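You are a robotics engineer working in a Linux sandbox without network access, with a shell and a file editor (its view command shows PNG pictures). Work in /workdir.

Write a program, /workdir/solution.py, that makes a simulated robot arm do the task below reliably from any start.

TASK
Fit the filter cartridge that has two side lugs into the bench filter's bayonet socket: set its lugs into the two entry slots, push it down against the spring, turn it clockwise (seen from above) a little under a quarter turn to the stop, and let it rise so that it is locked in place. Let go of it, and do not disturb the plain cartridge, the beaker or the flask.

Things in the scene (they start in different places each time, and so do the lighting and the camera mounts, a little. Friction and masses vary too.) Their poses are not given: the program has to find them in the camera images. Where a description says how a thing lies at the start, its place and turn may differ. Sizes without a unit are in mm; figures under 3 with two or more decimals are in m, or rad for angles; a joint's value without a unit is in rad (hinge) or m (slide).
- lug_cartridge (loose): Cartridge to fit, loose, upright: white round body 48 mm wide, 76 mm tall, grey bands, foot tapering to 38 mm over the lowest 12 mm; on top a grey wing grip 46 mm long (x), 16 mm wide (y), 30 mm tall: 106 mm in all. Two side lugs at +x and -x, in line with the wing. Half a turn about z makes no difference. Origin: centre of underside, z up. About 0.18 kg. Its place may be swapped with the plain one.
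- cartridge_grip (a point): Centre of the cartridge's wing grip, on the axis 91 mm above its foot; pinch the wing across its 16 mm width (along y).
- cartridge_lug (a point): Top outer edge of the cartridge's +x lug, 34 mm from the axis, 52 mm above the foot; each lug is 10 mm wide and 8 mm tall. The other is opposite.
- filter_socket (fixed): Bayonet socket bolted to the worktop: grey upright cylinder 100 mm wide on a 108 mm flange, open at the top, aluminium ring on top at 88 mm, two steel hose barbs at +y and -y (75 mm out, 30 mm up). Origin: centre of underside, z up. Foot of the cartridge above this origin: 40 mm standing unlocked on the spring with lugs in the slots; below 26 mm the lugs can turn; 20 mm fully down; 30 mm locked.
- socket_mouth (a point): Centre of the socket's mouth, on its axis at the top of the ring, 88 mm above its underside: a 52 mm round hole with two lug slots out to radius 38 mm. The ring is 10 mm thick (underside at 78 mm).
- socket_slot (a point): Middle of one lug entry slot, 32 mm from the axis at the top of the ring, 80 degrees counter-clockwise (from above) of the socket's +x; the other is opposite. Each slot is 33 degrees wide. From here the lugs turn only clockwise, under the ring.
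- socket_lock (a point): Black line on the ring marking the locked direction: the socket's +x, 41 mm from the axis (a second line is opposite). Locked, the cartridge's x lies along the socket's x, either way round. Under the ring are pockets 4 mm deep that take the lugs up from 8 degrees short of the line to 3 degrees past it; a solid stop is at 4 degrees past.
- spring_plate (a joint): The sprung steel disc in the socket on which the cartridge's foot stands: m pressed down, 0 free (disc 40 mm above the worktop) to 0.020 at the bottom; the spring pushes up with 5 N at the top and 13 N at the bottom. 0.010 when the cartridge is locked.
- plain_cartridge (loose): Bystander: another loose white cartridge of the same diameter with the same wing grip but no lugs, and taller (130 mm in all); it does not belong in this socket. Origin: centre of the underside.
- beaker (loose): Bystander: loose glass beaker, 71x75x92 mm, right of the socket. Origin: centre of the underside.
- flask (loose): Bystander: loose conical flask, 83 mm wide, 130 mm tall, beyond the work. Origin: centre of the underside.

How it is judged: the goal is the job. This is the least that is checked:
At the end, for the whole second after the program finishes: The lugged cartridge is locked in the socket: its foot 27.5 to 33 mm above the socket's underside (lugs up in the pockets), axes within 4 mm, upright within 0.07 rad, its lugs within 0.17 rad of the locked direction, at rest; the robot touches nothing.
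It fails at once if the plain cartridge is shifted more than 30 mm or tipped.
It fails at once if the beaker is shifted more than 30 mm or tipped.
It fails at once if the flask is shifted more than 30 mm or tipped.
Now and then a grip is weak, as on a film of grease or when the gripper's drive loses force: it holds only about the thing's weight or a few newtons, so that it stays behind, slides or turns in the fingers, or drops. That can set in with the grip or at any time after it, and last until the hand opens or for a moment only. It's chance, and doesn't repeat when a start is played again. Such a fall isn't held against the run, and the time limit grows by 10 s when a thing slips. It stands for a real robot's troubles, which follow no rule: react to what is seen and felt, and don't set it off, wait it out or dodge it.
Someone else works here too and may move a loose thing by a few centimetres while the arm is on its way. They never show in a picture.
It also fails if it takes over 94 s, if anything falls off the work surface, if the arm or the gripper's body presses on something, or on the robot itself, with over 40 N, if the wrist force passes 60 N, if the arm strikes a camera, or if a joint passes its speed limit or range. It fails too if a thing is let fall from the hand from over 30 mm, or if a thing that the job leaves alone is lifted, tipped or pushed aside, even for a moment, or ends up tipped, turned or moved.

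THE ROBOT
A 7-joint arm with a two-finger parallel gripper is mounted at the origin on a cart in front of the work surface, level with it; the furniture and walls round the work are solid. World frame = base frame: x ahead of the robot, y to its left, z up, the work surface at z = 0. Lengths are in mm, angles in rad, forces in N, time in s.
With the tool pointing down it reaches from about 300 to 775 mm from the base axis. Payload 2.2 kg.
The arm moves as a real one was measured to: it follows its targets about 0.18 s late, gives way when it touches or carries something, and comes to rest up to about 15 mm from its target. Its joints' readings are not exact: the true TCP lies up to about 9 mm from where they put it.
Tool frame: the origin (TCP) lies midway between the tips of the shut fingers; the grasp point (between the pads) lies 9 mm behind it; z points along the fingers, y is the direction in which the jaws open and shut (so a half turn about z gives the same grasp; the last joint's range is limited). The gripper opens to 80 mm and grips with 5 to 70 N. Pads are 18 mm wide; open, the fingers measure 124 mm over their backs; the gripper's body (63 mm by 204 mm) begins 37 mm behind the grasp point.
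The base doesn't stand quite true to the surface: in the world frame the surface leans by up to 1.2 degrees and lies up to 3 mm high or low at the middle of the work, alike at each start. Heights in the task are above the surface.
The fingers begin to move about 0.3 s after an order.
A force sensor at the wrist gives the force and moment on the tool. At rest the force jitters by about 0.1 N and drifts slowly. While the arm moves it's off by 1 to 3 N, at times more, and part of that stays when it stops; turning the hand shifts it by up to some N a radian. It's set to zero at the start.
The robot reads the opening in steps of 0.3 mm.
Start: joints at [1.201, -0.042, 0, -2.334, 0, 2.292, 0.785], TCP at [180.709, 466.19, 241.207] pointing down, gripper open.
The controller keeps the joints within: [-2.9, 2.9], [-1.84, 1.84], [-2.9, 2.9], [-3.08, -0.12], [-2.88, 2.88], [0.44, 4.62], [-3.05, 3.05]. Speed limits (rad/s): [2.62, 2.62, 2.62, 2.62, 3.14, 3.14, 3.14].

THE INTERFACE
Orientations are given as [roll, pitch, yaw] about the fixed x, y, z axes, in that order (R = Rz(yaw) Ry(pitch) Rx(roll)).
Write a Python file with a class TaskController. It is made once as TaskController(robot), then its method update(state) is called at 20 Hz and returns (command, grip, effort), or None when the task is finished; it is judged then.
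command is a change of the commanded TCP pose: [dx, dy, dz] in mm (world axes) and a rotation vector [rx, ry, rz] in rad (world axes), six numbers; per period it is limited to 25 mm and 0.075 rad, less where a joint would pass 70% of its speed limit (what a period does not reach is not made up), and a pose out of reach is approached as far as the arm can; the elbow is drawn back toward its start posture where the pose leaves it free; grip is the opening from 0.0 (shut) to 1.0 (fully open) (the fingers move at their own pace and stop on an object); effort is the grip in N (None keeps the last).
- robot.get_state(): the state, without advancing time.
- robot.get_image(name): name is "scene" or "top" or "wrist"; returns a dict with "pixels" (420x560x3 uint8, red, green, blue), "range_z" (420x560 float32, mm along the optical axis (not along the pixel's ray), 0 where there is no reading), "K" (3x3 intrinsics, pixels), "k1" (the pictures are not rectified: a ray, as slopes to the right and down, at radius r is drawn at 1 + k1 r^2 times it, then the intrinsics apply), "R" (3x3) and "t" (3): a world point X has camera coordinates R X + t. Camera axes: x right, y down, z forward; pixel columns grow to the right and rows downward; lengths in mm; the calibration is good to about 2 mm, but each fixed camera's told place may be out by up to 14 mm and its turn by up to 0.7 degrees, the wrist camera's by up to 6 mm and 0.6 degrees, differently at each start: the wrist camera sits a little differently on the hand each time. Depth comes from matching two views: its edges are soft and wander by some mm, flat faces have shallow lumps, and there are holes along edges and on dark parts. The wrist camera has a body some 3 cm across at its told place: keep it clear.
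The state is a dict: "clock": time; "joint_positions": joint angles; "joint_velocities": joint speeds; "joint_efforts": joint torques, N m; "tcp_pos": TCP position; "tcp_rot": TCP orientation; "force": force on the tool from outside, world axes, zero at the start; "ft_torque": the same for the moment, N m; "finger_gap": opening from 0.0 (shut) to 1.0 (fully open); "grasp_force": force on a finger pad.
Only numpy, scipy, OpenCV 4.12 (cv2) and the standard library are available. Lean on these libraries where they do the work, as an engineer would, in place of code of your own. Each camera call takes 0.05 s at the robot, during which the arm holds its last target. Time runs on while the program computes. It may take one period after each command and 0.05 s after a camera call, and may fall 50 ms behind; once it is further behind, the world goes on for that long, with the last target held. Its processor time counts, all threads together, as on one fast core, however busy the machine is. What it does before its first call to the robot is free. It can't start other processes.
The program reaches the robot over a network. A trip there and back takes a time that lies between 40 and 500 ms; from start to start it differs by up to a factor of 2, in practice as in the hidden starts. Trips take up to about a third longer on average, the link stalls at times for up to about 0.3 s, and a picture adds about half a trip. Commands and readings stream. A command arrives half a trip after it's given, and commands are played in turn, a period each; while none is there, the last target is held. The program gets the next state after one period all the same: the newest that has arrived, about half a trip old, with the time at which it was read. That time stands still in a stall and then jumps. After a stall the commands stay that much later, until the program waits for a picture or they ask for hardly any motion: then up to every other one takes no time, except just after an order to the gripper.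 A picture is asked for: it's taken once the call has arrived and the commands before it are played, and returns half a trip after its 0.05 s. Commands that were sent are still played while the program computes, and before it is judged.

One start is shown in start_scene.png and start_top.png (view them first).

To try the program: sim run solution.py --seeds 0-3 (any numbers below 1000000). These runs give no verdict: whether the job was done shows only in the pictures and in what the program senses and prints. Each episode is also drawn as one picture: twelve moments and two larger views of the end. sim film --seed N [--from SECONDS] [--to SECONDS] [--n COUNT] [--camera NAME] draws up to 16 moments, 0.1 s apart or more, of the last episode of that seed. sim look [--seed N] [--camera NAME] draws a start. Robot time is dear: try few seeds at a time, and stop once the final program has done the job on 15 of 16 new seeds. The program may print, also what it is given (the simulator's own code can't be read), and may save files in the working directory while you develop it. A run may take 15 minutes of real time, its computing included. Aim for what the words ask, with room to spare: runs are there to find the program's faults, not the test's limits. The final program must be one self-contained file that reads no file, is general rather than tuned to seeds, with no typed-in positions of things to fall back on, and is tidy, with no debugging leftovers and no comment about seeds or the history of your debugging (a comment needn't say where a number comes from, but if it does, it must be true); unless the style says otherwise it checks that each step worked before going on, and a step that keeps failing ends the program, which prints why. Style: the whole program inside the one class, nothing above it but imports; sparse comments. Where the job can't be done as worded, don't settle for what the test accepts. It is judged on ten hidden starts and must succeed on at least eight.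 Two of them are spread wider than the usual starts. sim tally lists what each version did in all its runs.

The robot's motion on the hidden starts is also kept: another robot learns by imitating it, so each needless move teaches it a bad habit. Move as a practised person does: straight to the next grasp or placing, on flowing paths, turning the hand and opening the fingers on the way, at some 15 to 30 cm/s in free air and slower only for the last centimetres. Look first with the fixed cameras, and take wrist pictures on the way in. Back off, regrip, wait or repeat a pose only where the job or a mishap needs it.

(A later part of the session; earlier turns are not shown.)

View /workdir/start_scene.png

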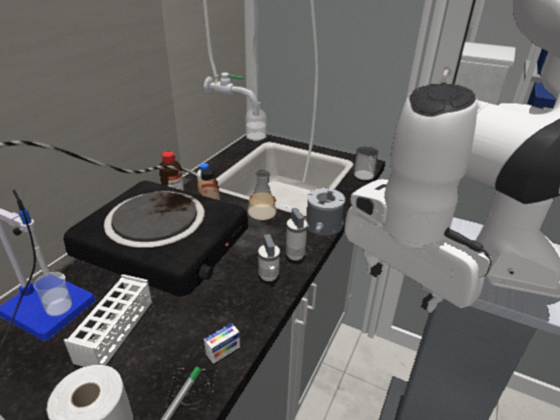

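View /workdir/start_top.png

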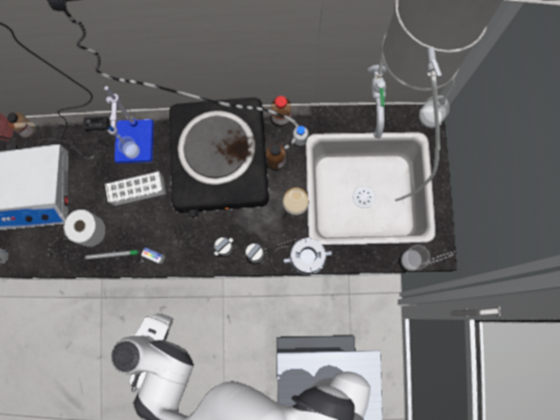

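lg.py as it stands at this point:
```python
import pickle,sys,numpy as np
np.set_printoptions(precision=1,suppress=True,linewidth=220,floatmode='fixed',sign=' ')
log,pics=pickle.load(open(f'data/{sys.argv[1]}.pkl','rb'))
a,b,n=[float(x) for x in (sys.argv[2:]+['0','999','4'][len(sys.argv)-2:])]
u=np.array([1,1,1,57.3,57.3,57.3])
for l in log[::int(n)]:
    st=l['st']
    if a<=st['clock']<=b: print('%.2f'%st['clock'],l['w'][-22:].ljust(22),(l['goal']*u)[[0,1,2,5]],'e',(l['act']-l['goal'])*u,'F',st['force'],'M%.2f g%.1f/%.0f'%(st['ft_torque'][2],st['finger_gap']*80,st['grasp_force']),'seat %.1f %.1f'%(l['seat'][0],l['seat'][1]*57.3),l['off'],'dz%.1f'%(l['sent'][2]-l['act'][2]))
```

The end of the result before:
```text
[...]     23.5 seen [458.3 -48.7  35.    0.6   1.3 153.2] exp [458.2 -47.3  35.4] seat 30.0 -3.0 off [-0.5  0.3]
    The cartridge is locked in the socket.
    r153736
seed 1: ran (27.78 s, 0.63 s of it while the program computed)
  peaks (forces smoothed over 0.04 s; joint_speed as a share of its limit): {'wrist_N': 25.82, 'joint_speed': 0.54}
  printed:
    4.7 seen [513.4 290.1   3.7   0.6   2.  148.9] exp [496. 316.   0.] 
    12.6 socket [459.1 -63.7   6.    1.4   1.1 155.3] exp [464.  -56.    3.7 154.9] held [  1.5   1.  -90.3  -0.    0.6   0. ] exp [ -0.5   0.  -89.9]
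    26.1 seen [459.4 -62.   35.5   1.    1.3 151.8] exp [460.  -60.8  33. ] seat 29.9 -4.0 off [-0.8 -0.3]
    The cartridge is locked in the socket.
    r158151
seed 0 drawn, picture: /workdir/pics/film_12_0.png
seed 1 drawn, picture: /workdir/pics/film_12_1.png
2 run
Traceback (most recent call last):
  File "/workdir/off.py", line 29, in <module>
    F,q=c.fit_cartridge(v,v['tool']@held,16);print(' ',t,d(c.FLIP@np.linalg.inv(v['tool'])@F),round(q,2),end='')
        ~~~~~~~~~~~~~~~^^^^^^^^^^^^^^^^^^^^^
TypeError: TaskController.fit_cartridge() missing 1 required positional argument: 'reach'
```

```bash
cd /workdir; python3 lg.py r158151 3 30 4
```

View /workdir/pics/film_12_1.png

```text
3.07 pect:627/inspect/glide [ 479.0  324.1  233.8  135.2] e [-190.8   85.3    8.2    0.1   -0.0  -43.7] F [-0.7  0.4 -0.6] M-0.02 g44.1/0 seat 0.0 0.0 [ 0.0  0.0] dz-7.2
3.24 pect:627/inspect/glide [ 496.0  316.0  198.7  143.6] e [-163.0   67.3   45.5    0.4   -0.3  -41.9] F [ 0.2  1.7 -1.3] M-0.01 g44.1/0 seat 0.0 0.0 [ 0.0  0.0] dz-53.8
3.47 pect:627/inspect/glide [ 496.0  316.0  171.9  149.0] e [-99.2  36.0  74.3   0.4  -1.4 -33.2] F [ 0.5  1.2  0.3] M-0.01 g44.1/0 seat 0.0 0.0 [ 0.0  0.0] dz-84.8
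3.67 pect:627/inspect/glide [ 496.0  316.0  160.0  151.4] e [-42.3  12.5  85.6   0.1  -2.2 -23.2] F [ 0.7  1.5 -0.3] M0.01 g44.1/0 seat 0.0 0.0 [ 0.0  0.0] dz-97.3
3.82 pect:627/inspect/glide [ 496.0  316.0  158.0  151.8] e [-15.9  -1.4  75.7  -0.2  -1.5 -17.1] F [ 2.9  1.5  1.2] M-0.03 g44.1/0 seat 0.0 0.0 [ 0.0  0.0] dz-87.5
5.02 pick:113/glide         [ 492.4  305.9  145.6  151.5] e [-2.6  2.0  1.1  0.0  0.1  0.2] F [ 0.4  2.3  0.1] M-0.04 g44.1/0 seat 59.9 -3.2 [ 129.7 -336.7] dz2.5
5.20 pick:113/glide         [ 503.5  298.0  140.3  150.9] e [-13.7   9.9   6.3   0.0   0.7   0.8] F [ 0.5  2.4 -0.1] M-0.04 g44.1/0 seat 59.9 -3.2 [ 129.7 -336.7] dz2.9
5.42 pick:113/glide         [ 511.2  292.5  124.2  150.0] e [-21.3  15.4  22.4  -0.0   1.5   1.7] F [ 0.7  2.3 -0.0] M-0.04 g44.1/0 seat 59.9 -3.2 [ 129.7 -336.7] dz-18.9
5.62 pick:113/glide         [ 511.2  292.5  104.5  149.3] e [-20.9  15.3  42.2   0.1   2.2   2.4] F [ 0.1  2.5 -0.1] M-0.03 g44.1/0 seat 60.0 -3.3 [ 129.3 -337.0] dz-41.8
5.81 pick:113/glide         [ 511.2  292.5   96.1  148.9] e [-14.2  14.9  54.3   0.6   1.7   2.4] F [-0.2  2.5 -0.3] M-0.03 g44.1/0 seat 63.5 -3.6 [ 122.3 -340.7] dz-54.6
6.03 pick:115/wait          [ 511.2  292.5   95.6  148.9] e [  0.5   6.6  56.5   1.2   0.7   1.4] F [ 1.3  2.2  1.4] M-0.04 g44.1/0 seat 64.6 -4.6 [ 104.2 -340.9] dz-57.8
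6.20 pick:115/wait          [ 511.2  292.5   95.6  148.9] e [  4.7   0.0  37.7   0.8   0.7   0.5] F [ 0.5  2.6  0.8] M-0.03 g44.1/0 seat 45.5 -5.5 [  98.0 -336.5] dz-39.2
6.42 pick:115/wait          [ 511.2  292.5   95.6  148.9] e [ 3.6  2.0  9.4  0.4  0.5 -0.5] F [ 0.7  2.6 -0.2] M-0.03 g44.1/0 seat 17.2 -6.5 [ 100.2 -337.8] dz-10.7
6.62 pick:115/wait          [ 511.2  292.5   95.6  148.9] e [ 2.8  3.6  0.1  0.5  0.5 -0.9] F [ 0.4  2.3 -0.4] M-0.03 g44.1/0 seat 8.1 -6.9 [ 101.8 -339.1] dz-1.4
6.81 pick:115/wait          [ 511.2  292.5   95.6  148.9] e [ 3.0  3.6 -0.1  0.6  0.5 -1.1] F [ 0.7  2.4 -0.2] M-0.03 g44.1/0 seat 7.9 -7.1 [ 101.8 -339.5] dz-1.2
7.00 pick:115/wait          [ 511.2  292.5   95.6  148.9] e [ 2.8  3.9 -0.2  0.7  0.5 -1.3] F [ 0.6  2.2  0.1] M-0.03 g44.1/0 seat 7.8 -7.3 [ 102.3 -339.7] dz-1.1
7.20 pick:115/wait          [ 511.2  292.5   95.6  148.9] e [ 2.5  4.4 -0.4  0.8  0.6 -1.4] F [ 0.4  2.0  0.1] M-0.04 g44.1/0 seat 7.6 -7.4 [ 102.9 -340.1] dz-0.9
7.40 pick:115/wait          [ 511.2  292.5   95.6  148.9] e [ 2.4  4.4 -0.5  1.0  0.7 -1.5] F [ 0.8  2.0  0.0] M-0.03 g44.1/0 seat 7.5 -7.5 [ 103.3 -340.2] dz-0.8
7.61 pick:119/wait          [ 511.2  292.5   95.6  148.9] e [ 2.3  4.4 -0.6  1.0  0.8 -1.5] F [ 0.5  2.2  0.1] M-0.03 g44.1/0 seat 7.4 -7.5 [ 103.5 -340.3] dz-0.7
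7.82 pick:119/wait          [ 511.2  292.5   95.6  148.9] e [ 2.4  4.2 -0.8  1.0  0.8 -1.3] F [ 0.4  2.1  0.6] M-0.04 g44.1/0 seat 7.3 -7.3 [ 103.3 -340.1] dz-0.6
8.00 pick:119/wait          [ 511.2  292.5   95.6  148.9] e [ 2.5  3.9 -0.9  0.9  0.7 -1.1] F [ 0.6  2.3  0.4] M-0.03 g44.1/0 seat 7.1 -7.1 [ 102.9 -339.8] dz-0.4
8.18 pick:119/wait          [ 511.2  292.5   95.6  148.9] e [ 2.5  3.6 -1.1  0.8  0.7 -1.0] F [ 0.5  2.4  0.3] M-0.03 g44.1/0 seat 6.9 -7.0 [ 102.6 -339.3] dz-0.1
8.41 pick:119/wait          [ 511.2  292.5   95.6  148.9] e [ 2.4  3.0 -1.6  0.7  0.6 -0.8] F [ 0.6  2.3  0.2] M-0.03 g37.1/0 seat 6.4 -6.8 [ 102.3 -338.6] dz0.4
8.60 pick:119/wait          [ 511.2  292.5   95.6  148.9] e [ 2.3  2.5 -1.9  0.5  0.5 -0.6] F [ 0.2  2.4  0.2] M-0.04 g18.5/0 seat 6.0 -6.6 [ 102.1 -338.0] dz1.0
8.82 carry:632/carry/glide  [ 511.2  292.5   96.9  148.7] e [ 2.3  2.3 -3.4  0.5  0.5 -0.2] F [-0.1  1.9  1.6] M-0.03 g15.6/60 seat 7.8 -6.4 [ 101.3 -337.7] dz6.8
9.03 carry:632/carry/glide  [ 511.2  292.5  104.9  147.3] e [  2.3   2.4 -11.4   0.4   0.4   1.3] F [ 0.1  2.2  1.4] M-0.03 g15.6/60 seat 7.9 -6.3 [ 101.2 -337.7] dz20.6
9.22 carry:632/carry/glide  [ 511.2  292.5  123.6  143.9] e [  2.2   2.5 -30.1   0.3   0.4   4.8] F [ 0.1  2.3  1.5] M-0.03 g15.6/60 seat 7.9 -6.2 [ 101.2 -337.7] dz40.2
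9.42 carry:632/carry/glide  [ 511.2  292.5  154.7  138.4] e [  2.1   2.5 -61.2   0.3   0.3  10.3] F [ 0.4  2.6 -0.3] M-0.04 g15.6/60 seat 7.9 -6.2 [ 101.2 -337.7] dz71.6
9.59 carry:632/carry/glide  [ 511.2  292.5  197.9  130.7] e [   2.9    2.6 -102.1    0.4    0.1   17.7] F [ 0.4  2.4 -1.5] M-0.03 g15.6/60 seat 10.2 -6.6 [ 100.3 -338.3] dz112.5
9.78 carry:632/carry/glide  [ 509.5  281.3  247.9  121.2] e [   6.7   15.3 -141.6    0.8   -0.5   25.9] F [ 0.3  1.9 -1.2] M-0.03 g15.6/60 seat 20.7 -7.9 [  98.1 -341.4] dz152.0
10.03 carry:632/carry/glide  [ 500.7  223.0  254.5  110.4] e [  15.5   74.3 -121.4    1.1   -0.5   32.3] F [ 1.0  1.9 -2.0] M-0.02 g15.6/60 seat 47.4 -12.2 [  97.7 -342.1] dz132.8
10.16 carry:632/carry/glide  [ 491.2  160.3  254.5   99.1] e [ 23.7 136.8 -99.9   1.2  -0.4  40.0] F [ 0.3  2.0 -1.0] M-0.01 g15.6/60 seat 69.0 -15.9 [  98.3 -341.1] dz111.3
10.40 carry:632/carry/glide  [ 481.9   98.7  254.5   87.9] e [ 29.0 195.3 -47.5   1.4  -0.3  42.1] F [ 1.2  1.9 -2.4] M-0.02 g15.6/60 seat 121.3 -24.9 [  99.3 -336.0] dz58.5
10.62 carry:632/carry/glide  [ 473.3   42.1  254.5   77.7] e [ 38.1 229.4   4.1   1.5  -0.8  41.5] F [ 2.3  3.0 -0.7] M-0.00 g15.6/60 seat 172.3 -35.7 [  86.9 -315.5] dz6.4
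10.80 carry:632/carry/glide  [466.0  -6.0 254.5  69.1] e [ 46.0 224.1  13.1   1.0  -0.7  40.3] F [-0.5  3.4 -1.2] M-0.01 g15.6/60 seat 179.9 -45.6 [  63.2 -266.6] dz-3.7
10.99 carry:632/carry/glide  [460.6 -41.9 248.6  62.4] e [  43.7  192.0   14.7    0.4    0.2   35.9] F [ 1.0 -0.5 -0.8] M-0.02 g15.6/60 seat 174.0 123.4 [  42.5 -200.2] dz-6.5
11.22 carry:632/carry/glide  [459.4 -50.2 226.6  58.0] e [  32.1  129.6   35.4    0.3    0.4   28.1] F [ 0.5  1.5 -0.6] M0.01 g15.6/60 seat 171.2 111.1 [  24.6 -130.4] dz-36.4
11.40 carry:632/carry/glide  [459.4 -50.2 213.6  55.7] e [22.2 77.4 48.6 -0.2  0.2 21.7] F [ 1.0 -0.3 -2.8] M-0.00 g15.6/60 seat 170.1 102.5 [ 10.9 -78.5] dz-51.8
11.62 carry:632/carry/glide  [459.4 -50.2 209.7  54.9] e [11.3 27.1 50.8 -0.4  0.0 13.7] F [-1.4 -0.6 -1.3] M0.00 g15.6/60 seat 167.4 93.7 [ -0.9 -28.0] dz-55.0
12.78 lock:154/glide         [453.0 -55.0 206.0  55.7] e [-0.3  0.2  0.2 -0.0 -0.0 -0.0] F [-0.4  0.0 -1.1] M0.01 g15.6/60 seat 110.1 80.3 [ 5.3 -1.5] dz0.7
12.97 lock:154/glide         [456.4 -59.6 203.0  55.5] e [-3.6  4.9  3.2 -0.6 -0.0  0.2] F [-0.2 -0.2 -1.2] M0.00 g15.6/60 seat 110.1 80.3 [ 5.3 -1.6] dz5.4
13.17 lock:154/glide         [457.0 -60.6 196.8  55.3] e [-4.3  5.9  9.4 -1.2 -0.0  0.3] F [-0.5  0.2 -0.9] M0.00 g15.6/60 seat 110.1 80.3 [ 5.3 -1.6] dz-4.2
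13.35 lock:155/glide         [457.0 -60.6 196.1  55.3] e [-4.3  5.9 10.1 -1.3 -0.0  0.3] F [-0.3  0.0 -1.0] M0.00 g15.6/60 seat 110.1 80.3 [ 5.3 -1.6] dz-5.5
13.57 lock:155/glide         [457.1 -60.7 192.0  55.3] e [-1.8  5.7 15.5 -1.2 -0.7  0.4] F [-0.6  0.1 -1.2] M0.00 g15.6/60 seat 111.3 80.4 [ 1.9 -2.8] dz-13.2
13.77 lock:155/glide         [457.2 -61.0 180.2  55.3] e [-0.1  3.2 27.6 -0.6 -1.2  0.6] F [-0.1 -0.2 -1.0] M-0.00 g15.6/60 seat 111.6 80.6 [-1.3 -2.2] dz-27.9
13.88 lock:155/glide         [457.3 -61.5 161.9  55.3] e [-0.6  2.6 43.1 -0.3 -1.0  0.7] F [-0.1 -0.7 -1.2] M0.00 g15.6/60 seat 108.8 80.6 [-0.8 -1.4] dz-43.7
14.16 lock:155/glide         [457.4 -62.0 141.2  55.3] e [-0.9  3.6 58.9 -0.2 -0.7  0.8] F [-0.2  0.1 -0.6] M-0.01 g15.6/60 seat 103.8 80.8 [ 0.3 -1.7] dz-59.6
14.38 lock:155/glide         [457.6 -62.5 122.9  55.3] e [-1.3  4.1 70.3 -0.2 -0.3  0.8] F [-0.6 -0.1 -0.2] M0.01 g15.6/60 seat 96.9 80.8 [ 1.2 -1.6] dz-70.9
14.57 lock:155/glide         [457.6 -62.8 111.1  55.3] e [-2.0  4.4 67.7 -0.2  0.0  0.9] F [-0.9  0.1 -1.3] M-0.00 g15.6/60 seat 82.6 80.9 [ 2.5 -1.5] dz-68.2
14.76 lock:155/glide         [457.7 -62.9 107.0  55.3] e [-1.3  3.2 53.7 -0.2  0.0  0.9] F [ 0.3  0.1 -1.2] M0.01 g15.6/60 seat 64.4 80.9 [ 1.6 -1.0] dz-54.0
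14.90 lock:163               [457.7 -62.9 106.8  55.3] e [-1.5  3.1 38.5 -0.1  0.2  0.9] F [ 0.1 -1.1 -1.0] M0.01 g15.6/60 seat 49.0 80.9 [ 2.3 -1.2] dz-38.7
15.15 lock:163               [457.7 -62.9 106.8  55.3] e [-0.2  3.2 19.9 -0.1 -0.0  0.8] F [-2.1 -0.4  6.3] M0.01 g15.6/60 seat 30.4 80.8 [ 1.3 -2.5] dz-19.8
15.31 lock:163               [457.7 -62.9 106.8  55.3] e [ 0.9  3.0 17.0 -0.0 -0.3  0.7] F [-2.9  0.5  7.8] M0.00 g15.6/60 seat 27.5 80.7 [-0.2 -3.1] dz-16.9
15.53 lock:163               [457.7 -62.9 105.9  55.3] e [ 0.9  2.9 16.2  0.0 -0.4  0.7] F [-2.8  0.6  8.5] M0.00 g15.6/60 seat 25.8 80.7 [-0.2 -3.2] dz-16.1
15.77 lock:163               [457.7 -62.9 104.7  55.3] e [ 0.9  2.8 17.4  0.1 -0.4  0.7] F [-2.6  0.9  8.6] M0.01 g15.6/60 seat 25.8 80.7 [-0.3 -3.2] dz-17.3
15.95 lock:163               [457.7 -62.9 103.5  55.3] e [ 0.9  2.8 18.5  0.1 -0.4  0.6] F [-2.9  0.8  8.7] M0.01 g15.6/60 seat 25.7 80.6 [-0.3 -3.2] dz-18.4
16.15 lock:163               [457.7 -62.9 102.3  55.3] e [ 0.8  2.7 19.7  0.1 -0.5  0.6] F [-2.5  1.1  8.8] M0.01 g15.6/60 seat 25.7 80.6 [-0.3 -3.2] dz-19.6
16.35 lock:163               [457.7 -62.9 101.1  55.3] e [ 0.8  2.6 20.7  0.2 -0.5  0.6] F [-2.8  0.9  8.9] M-0.00 g15.6/60 seat 25.5 80.6 [-0.3 -3.2] dz-20.7
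16.57 lock:163               [457.7 -62.9  99.9  55.3] e [ 0.8  2.5 21.2  0.2 -0.5  0.6] F [-2.5  1.2  9.1] M0.02 g15.6/60 seat 24.8 80.6 [-0.3 -3.1] dz-21.2
16.74 lock:163               [457.7 -62.9  98.7  55.3] e [ 0.8  2.5 21.7  0.2 -0.5  0.5] F [-2.7  1.5  9.8] M0.01 g15.6/60 seat 24.1 80.5 [-0.3 -3.1] dz-21.7
16.93 lock:163               [457.7 -62.9  97.5  55.3] e [ 0.7  2.4 22.2  0.2 -0.5  0.5] F [-2.8  1.4  9.8] M0.01 g15.6/60 seat 23.4 80.5 [-0.3 -3.1] dz-22.1
17.18 lock:163               [457.7 -62.9  96.3  55.3] e [ 0.7  2.4 22.6  0.3 -0.5  0.5] F [-3.0  1.6 10.0] M0.01 g15.6/60 seat 22.5 80.5 [-0.3 -3.1] dz-22.5
17.36 lock:163               [457.7 -62.9  95.1  55.3] e [ 0.7  2.3 23.1  0.3 -0.5  0.5] F [-3.0  1.4 10.7] M0.02 g15.6/60 seat 21.9 80.5 [-0.3 -3.1] dz-23.0
17.56 lock:163               [457.7 -62.9  93.9  55.3] e [ 0.7  2.3 23.6  0.3 -0.5  0.5] F [-3.4  1.6 10.8] M0.01 g15.6/60 seat 21.1 80.5 [-0.2 -3.1] dz-23.5
17.77 lock:163               [457.7 -62.9  92.7  55.3] e [ 0.7  2.2 24.0  0.3 -0.5  0.5] F [-3.4  1.8 11.3] M0.03 g15.6/60 seat 20.4 80.5 [-0.2 -3.1] dz-23.9
17.97 lock:163               [457.7 -62.9  91.5  55.3] e [ 0.7  2.2 24.5  0.4 -0.5  0.5] F [-3.1  2.1 11.7] M0.02 g15.6/60 seat 19.6 80.5 [-0.2 -3.1] dz-24.3
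18.08 lock:163               [457.7 -62.9  90.3  55.3] e [ 0.7  2.2 25.4  0.4 -0.5  0.4] F [-3.9  1.9 13.5] M0.02 g15.6/60 seat 19.4 80.4 [-0.2 -3.1] dz-25.3
18.32 lock:163               [457.7 -62.9  89.1  55.3] e [ 0.7  2.2 26.6  0.4 -0.5  0.4] F [-4.4  2.2 13.7] M0.03 g15.6/60 seat 19.4 80.4 [-0.2 -3.2] dz-26.5
18.55 lock:172/glide         [457.7 -62.9  88.2  55.3] e [ 0.7  2.1 27.5  0.4 -0.5  0.4] F [-4.5  2.4 14.3] M0.05 g15.6/60 seat 19.4 80.4 [-0.2 -3.2] dz-27.3
18.76 lock:172/glide         [457.6 -62.9  88.2  54.5] e [ 0.7  2.1 27.5  0.4 -0.5  1.3] F [-4.9  2.1 15.3] M0.04 g15.6/60 seat 19.3 80.4 [-0.2 -3.2] dz-27.2
18.98 lock:172/glide         [457.6 -62.8  88.2  50.9] e [ 0.8  2.0 27.4  0.5 -0.5  4.8] F [-5.4  2.5 16.4] M0.05 g15.6/60 seat 19.3 80.4 [-0.3 -3.2] dz-26.7
19.18 lock:172/glide         [457.4 -62.6  88.2  43.9] e [ 1.0  1.7 27.4  0.6 -0.5 11.8] F [-5.7  2.7 17.2] M0.05 g15.6/60 seat 19.3 80.4 [-0.3 -3.2] dz-25.6
19.34 lock:172/glide         [457.2 -62.2  88.2  33.6] e [ 1.2  1.2 27.4  0.6 -0.5 22.0] F [-5.8  3.5 16.8] M0.08 g15.6/60 seat 19.3 80.2 [-0.3 -3.1] dz-24.3
19.55 lock:172/glide         [456.9 -61.8  88.2  20.9] e [ 1.5  0.8 27.4  0.8 -0.5 32.4] F [-7.4  4.0 19.0] M0.13 g15.6/60 seat 19.3 78.0 [-0.3 -3.1] dz-22.8
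19.73 lock:172/glide         [456.5 -61.3  88.2   7.3] e [ 1.7  0.4 27.3  0.9 -0.4 42.3] F [-10.6   4.8  23.7] M0.18 g15.6/60 seat 19.2 74.3 [-0.3 -3.2] dz-21.6
19.96 lock:172/glide         [456.2 -60.9  88.2  -5.7] e [ 1.8  0.4 27.4  1.0 -0.4 47.3] F [-11.0   4.5  23.2] M0.17 g15.6/60 seat 19.3 66.3 [-0.1 -3.5] dz-20.7
20.16 lock:172/glide         [456.0 -60.5  88.2 -16.7] e [ 1.7  0.4 27.4  0.9 -0.4 48.0] F [-11.6   4.6  22.8] M0.16 g15.6/60 seat 19.3 56.0 [-0.0 -3.5] dz-20.1
20.38 lock:172/glide         [455.8 -60.2  88.2 -24.6] e [ 1.5  0.7 27.4  0.8 -0.3 42.5] F [-11.2   3.7  21.6] M0.13 g15.6/60 seat 19.3 42.6 [ 0.0 -3.5] dz-19.9
20.57 lock:172/glide         [455.7 -60.1  88.2 -28.9] e [ 1.4  1.1 27.4  0.7 -0.3 34.7] F [-11.8   4.2  20.6] M0.12 g15.6/60 seat 19.4 30.4 [ 0.1 -3.6] dz-19.7
20.76 lock:172/glide         [455.6 -60.0  88.2 -30.3] e [ 1.3  1.7 27.4  0.6 -0.2 24.2] F [-11.1   4.4  19.1] M0.07 g15.6/60 seat 19.4 18.5 [ 0.0 -3.6] dz-19.7
20.96 lock:178               [455.6 -60.0  88.2 -30.4] e [ 1.2  2.1 27.5  0.5 -0.2 13.7] F [-10.8   5.0  18.0] M0.07 g15.6/60 seat 19.4 8.0 [ 0.0 -3.7] dz-19.7
21.15 lock:178               [455.6 -60.0  88.2 -30.4] e [ 1.2  2.5 27.5  0.4 -0.2  6.5] F [-9.4  5.0 15.8] M0.04 g15.6/60 seat 19.5 0.7 [-0.0 -3.7] dz-19.8
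21.35 lock:178               [455.6 -60.0  88.2 -30.4] e [ 1.3  2.6 27.5  0.4 -0.2  2.1] F [-9.4  5.6 16.5] M0.05 g15.6/60 seat 19.5 -3.6 [-0.1 -3.7] dz-19.8
21.57 lock:178               [455.6 -60.0  88.2 -30.9] e [ 1.2  2.6 27.5  0.4 -0.2  1.1] F [-10.9   3.3  18.1] M0.22 g15.6/60 seat 19.4 -5.1 [-0.1 -3.6] dz-19.8
21.68 lock:178               [455.6 -60.0  88.2 -31.6] e [ 1.2  2.5 27.5  0.4 -0.2  1.7] F [-10.7   4.1  18.8] M0.25 g15.6/60 seat 19.4 -5.3 [-0.1 -3.6] dz-19.8
21.95 lock:178               [455.6 -60.0  88.2 -32.3] e [ 1.2  2.4 27.4  0.4 -0.2  2.2] F [-11.1   4.9  19.3] M0.27 g15.6/60 seat 19.4 -5.4 [-0.1 -3.5] dz-19.7
22.13 lock:178               [455.6 -60.0  88.2 -33.0] e [ 1.2  2.4 27.4  0.5 -0.2  2.8] F [-11.5   5.4  19.9] M0.29 g15.6/60 seat 19.4 -5.5 [-0.1 -3.5] dz-19.7
22.36 lock:178               [455.6 -60.0  88.2 -33.7] e [ 1.1  2.3 27.4  0.5 -0.2  3.0] F [-11.8   5.0  20.4] M0.40 g15.6/60 seat 19.4 -6.0 [-0.0 -3.4] dz-19.7
22.52 lock:178               [455.6 -60.0  88.2 -34.4] e [ 1.1  2.3 27.4  0.6 -0.2  3.3] F [-12.0   4.7  20.4] M0.54 g15.6/60 seat 19.4 -6.4 [ 0.0 -3.5] dz-19.7
22.77 lock:185/glide         [455.6 -59.8  91.0 -34.0] e [ 1.1  2.0 24.6  0.6 -0.2  2.4] F [-11.5   5.1  20.2] M0.75 g15.6/60 seat 19.4 -6.8 [ 0.0 -3.5] dz-16.6
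22.92 lock:185/glide         [455.5 -59.8 103.6 -32.3] e [ 1.1  2.0 12.0  0.6 -0.2  0.5] F [-11.7   4.9  20.3] M0.88 g15.6/61 seat 19.4 -7.1 [ 0.1 -3.5] dz-3.8
23.18 lock:185/glide         [455.5 -59.8 119.0 -30.3] e [ 1.1  2.0 -3.4  0.6 -0.2 -2.0] F [-11.5   5.0  20.3] M1.07 g15.6/61 seat 19.4 -7.6 [ 0.0 -3.5] dz12.0
23.38 lock:185/glide         [455.5 -59.8 126.8 -29.3] e [  1.1   2.0 -11.2   0.5  -0.2  -3.0] F [-10.9   4.4  19.0] M1.02 g15.6/61 seat 19.4 -7.5 [ 0.0 -3.3] dz19.9
23.52 lock:186/wait          [455.5 -59.8 127.3 -29.2] e [  1.1   2.0 -11.6   0.3  -0.2  -2.4] F [-8.0  4.1 13.3] M0.69 g15.6/60 seat 19.5 -6.9 [-0.1 -2.9] dz20.3
23.73 lock:186/wait          [455.5 -59.8 127.3 -29.2] e [  1.0   2.1 -10.5  -0.0  -0.1  -1.4] F [-4.4  4.0  6.1] M0.26 g15.6/60 seat 20.6 -6.0 [-0.0 -2.6] dz19.2
23.98 release:192/wait       [455.5 -59.8 127.3 -29.2] e [ 0.3  1.9 -1.5  0.0 -0.0 -0.3] F [ 2.8  3.5 -7.5] M0.03 g15.6/60 seat 29.6 -4.8 [ 0.5 -1.9] dz10.1
24.17 release:192/wait       [455.5 -59.8 127.3 -29.2] e [ 0.2  1.8 -1.5  0.0 -0.0  0.2] F [ 0.1  4.2 -3.9] M-0.01 g15.6/60 seat 29.5 -4.4 [ 0.6 -1.8] dz10.1
24.33 release:192/wait       [455.5 -59.8 127.3 -29.2] e [ 0.2  1.8 -1.5  0.0 -0.0  0.3] F [ 0.1  4.1 -3.3] M-0.01 g15.6/60 seat 29.5 -4.3 [ 0.6 -1.8] dz10.1
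24.57 release:192/wait       [455.5 -59.8 127.3 -29.2] e [ 0.2  1.8 -1.5  0.0  0.0  0.3] F [-0.1  4.0 -3.3] M-0.02 g15.6/60 seat 29.5 -4.2 [ 0.6 -1.8] dz10.2
24.77 release:192/wait       [455.5 -59.8 127.3 -29.2] e [-0.1  0.8 -1.3 -0.0  0.1  0.3] F [-1.7  1.9 -1.0] M-0.01 g19.7/0 seat 29.7 -4.2 [ 0.6 -0.6] dz10.0
24.96 pect:627/inspect/glide [455.5 -59.8 148.3 -29.5] e [ -1.0  -5.3 -19.6  -0.3  -0.0   0.3] F [-2.1  0.5 -0.1] M-0.02 g36.8/0 seat 32.3 -4.4 [-1.3  5.6] dz32.6
25.18 pect:627/inspect/glide [456.5 -58.6 189.7 -30.0] e [ -2.0  -8.4 -59.5  -0.5  -0.3   0.8] F [-2.2  0.8  0.2] M-0.02 g43.8/0 seat 33.7 -4.5 [-2.1  7.4] dz75.7
```

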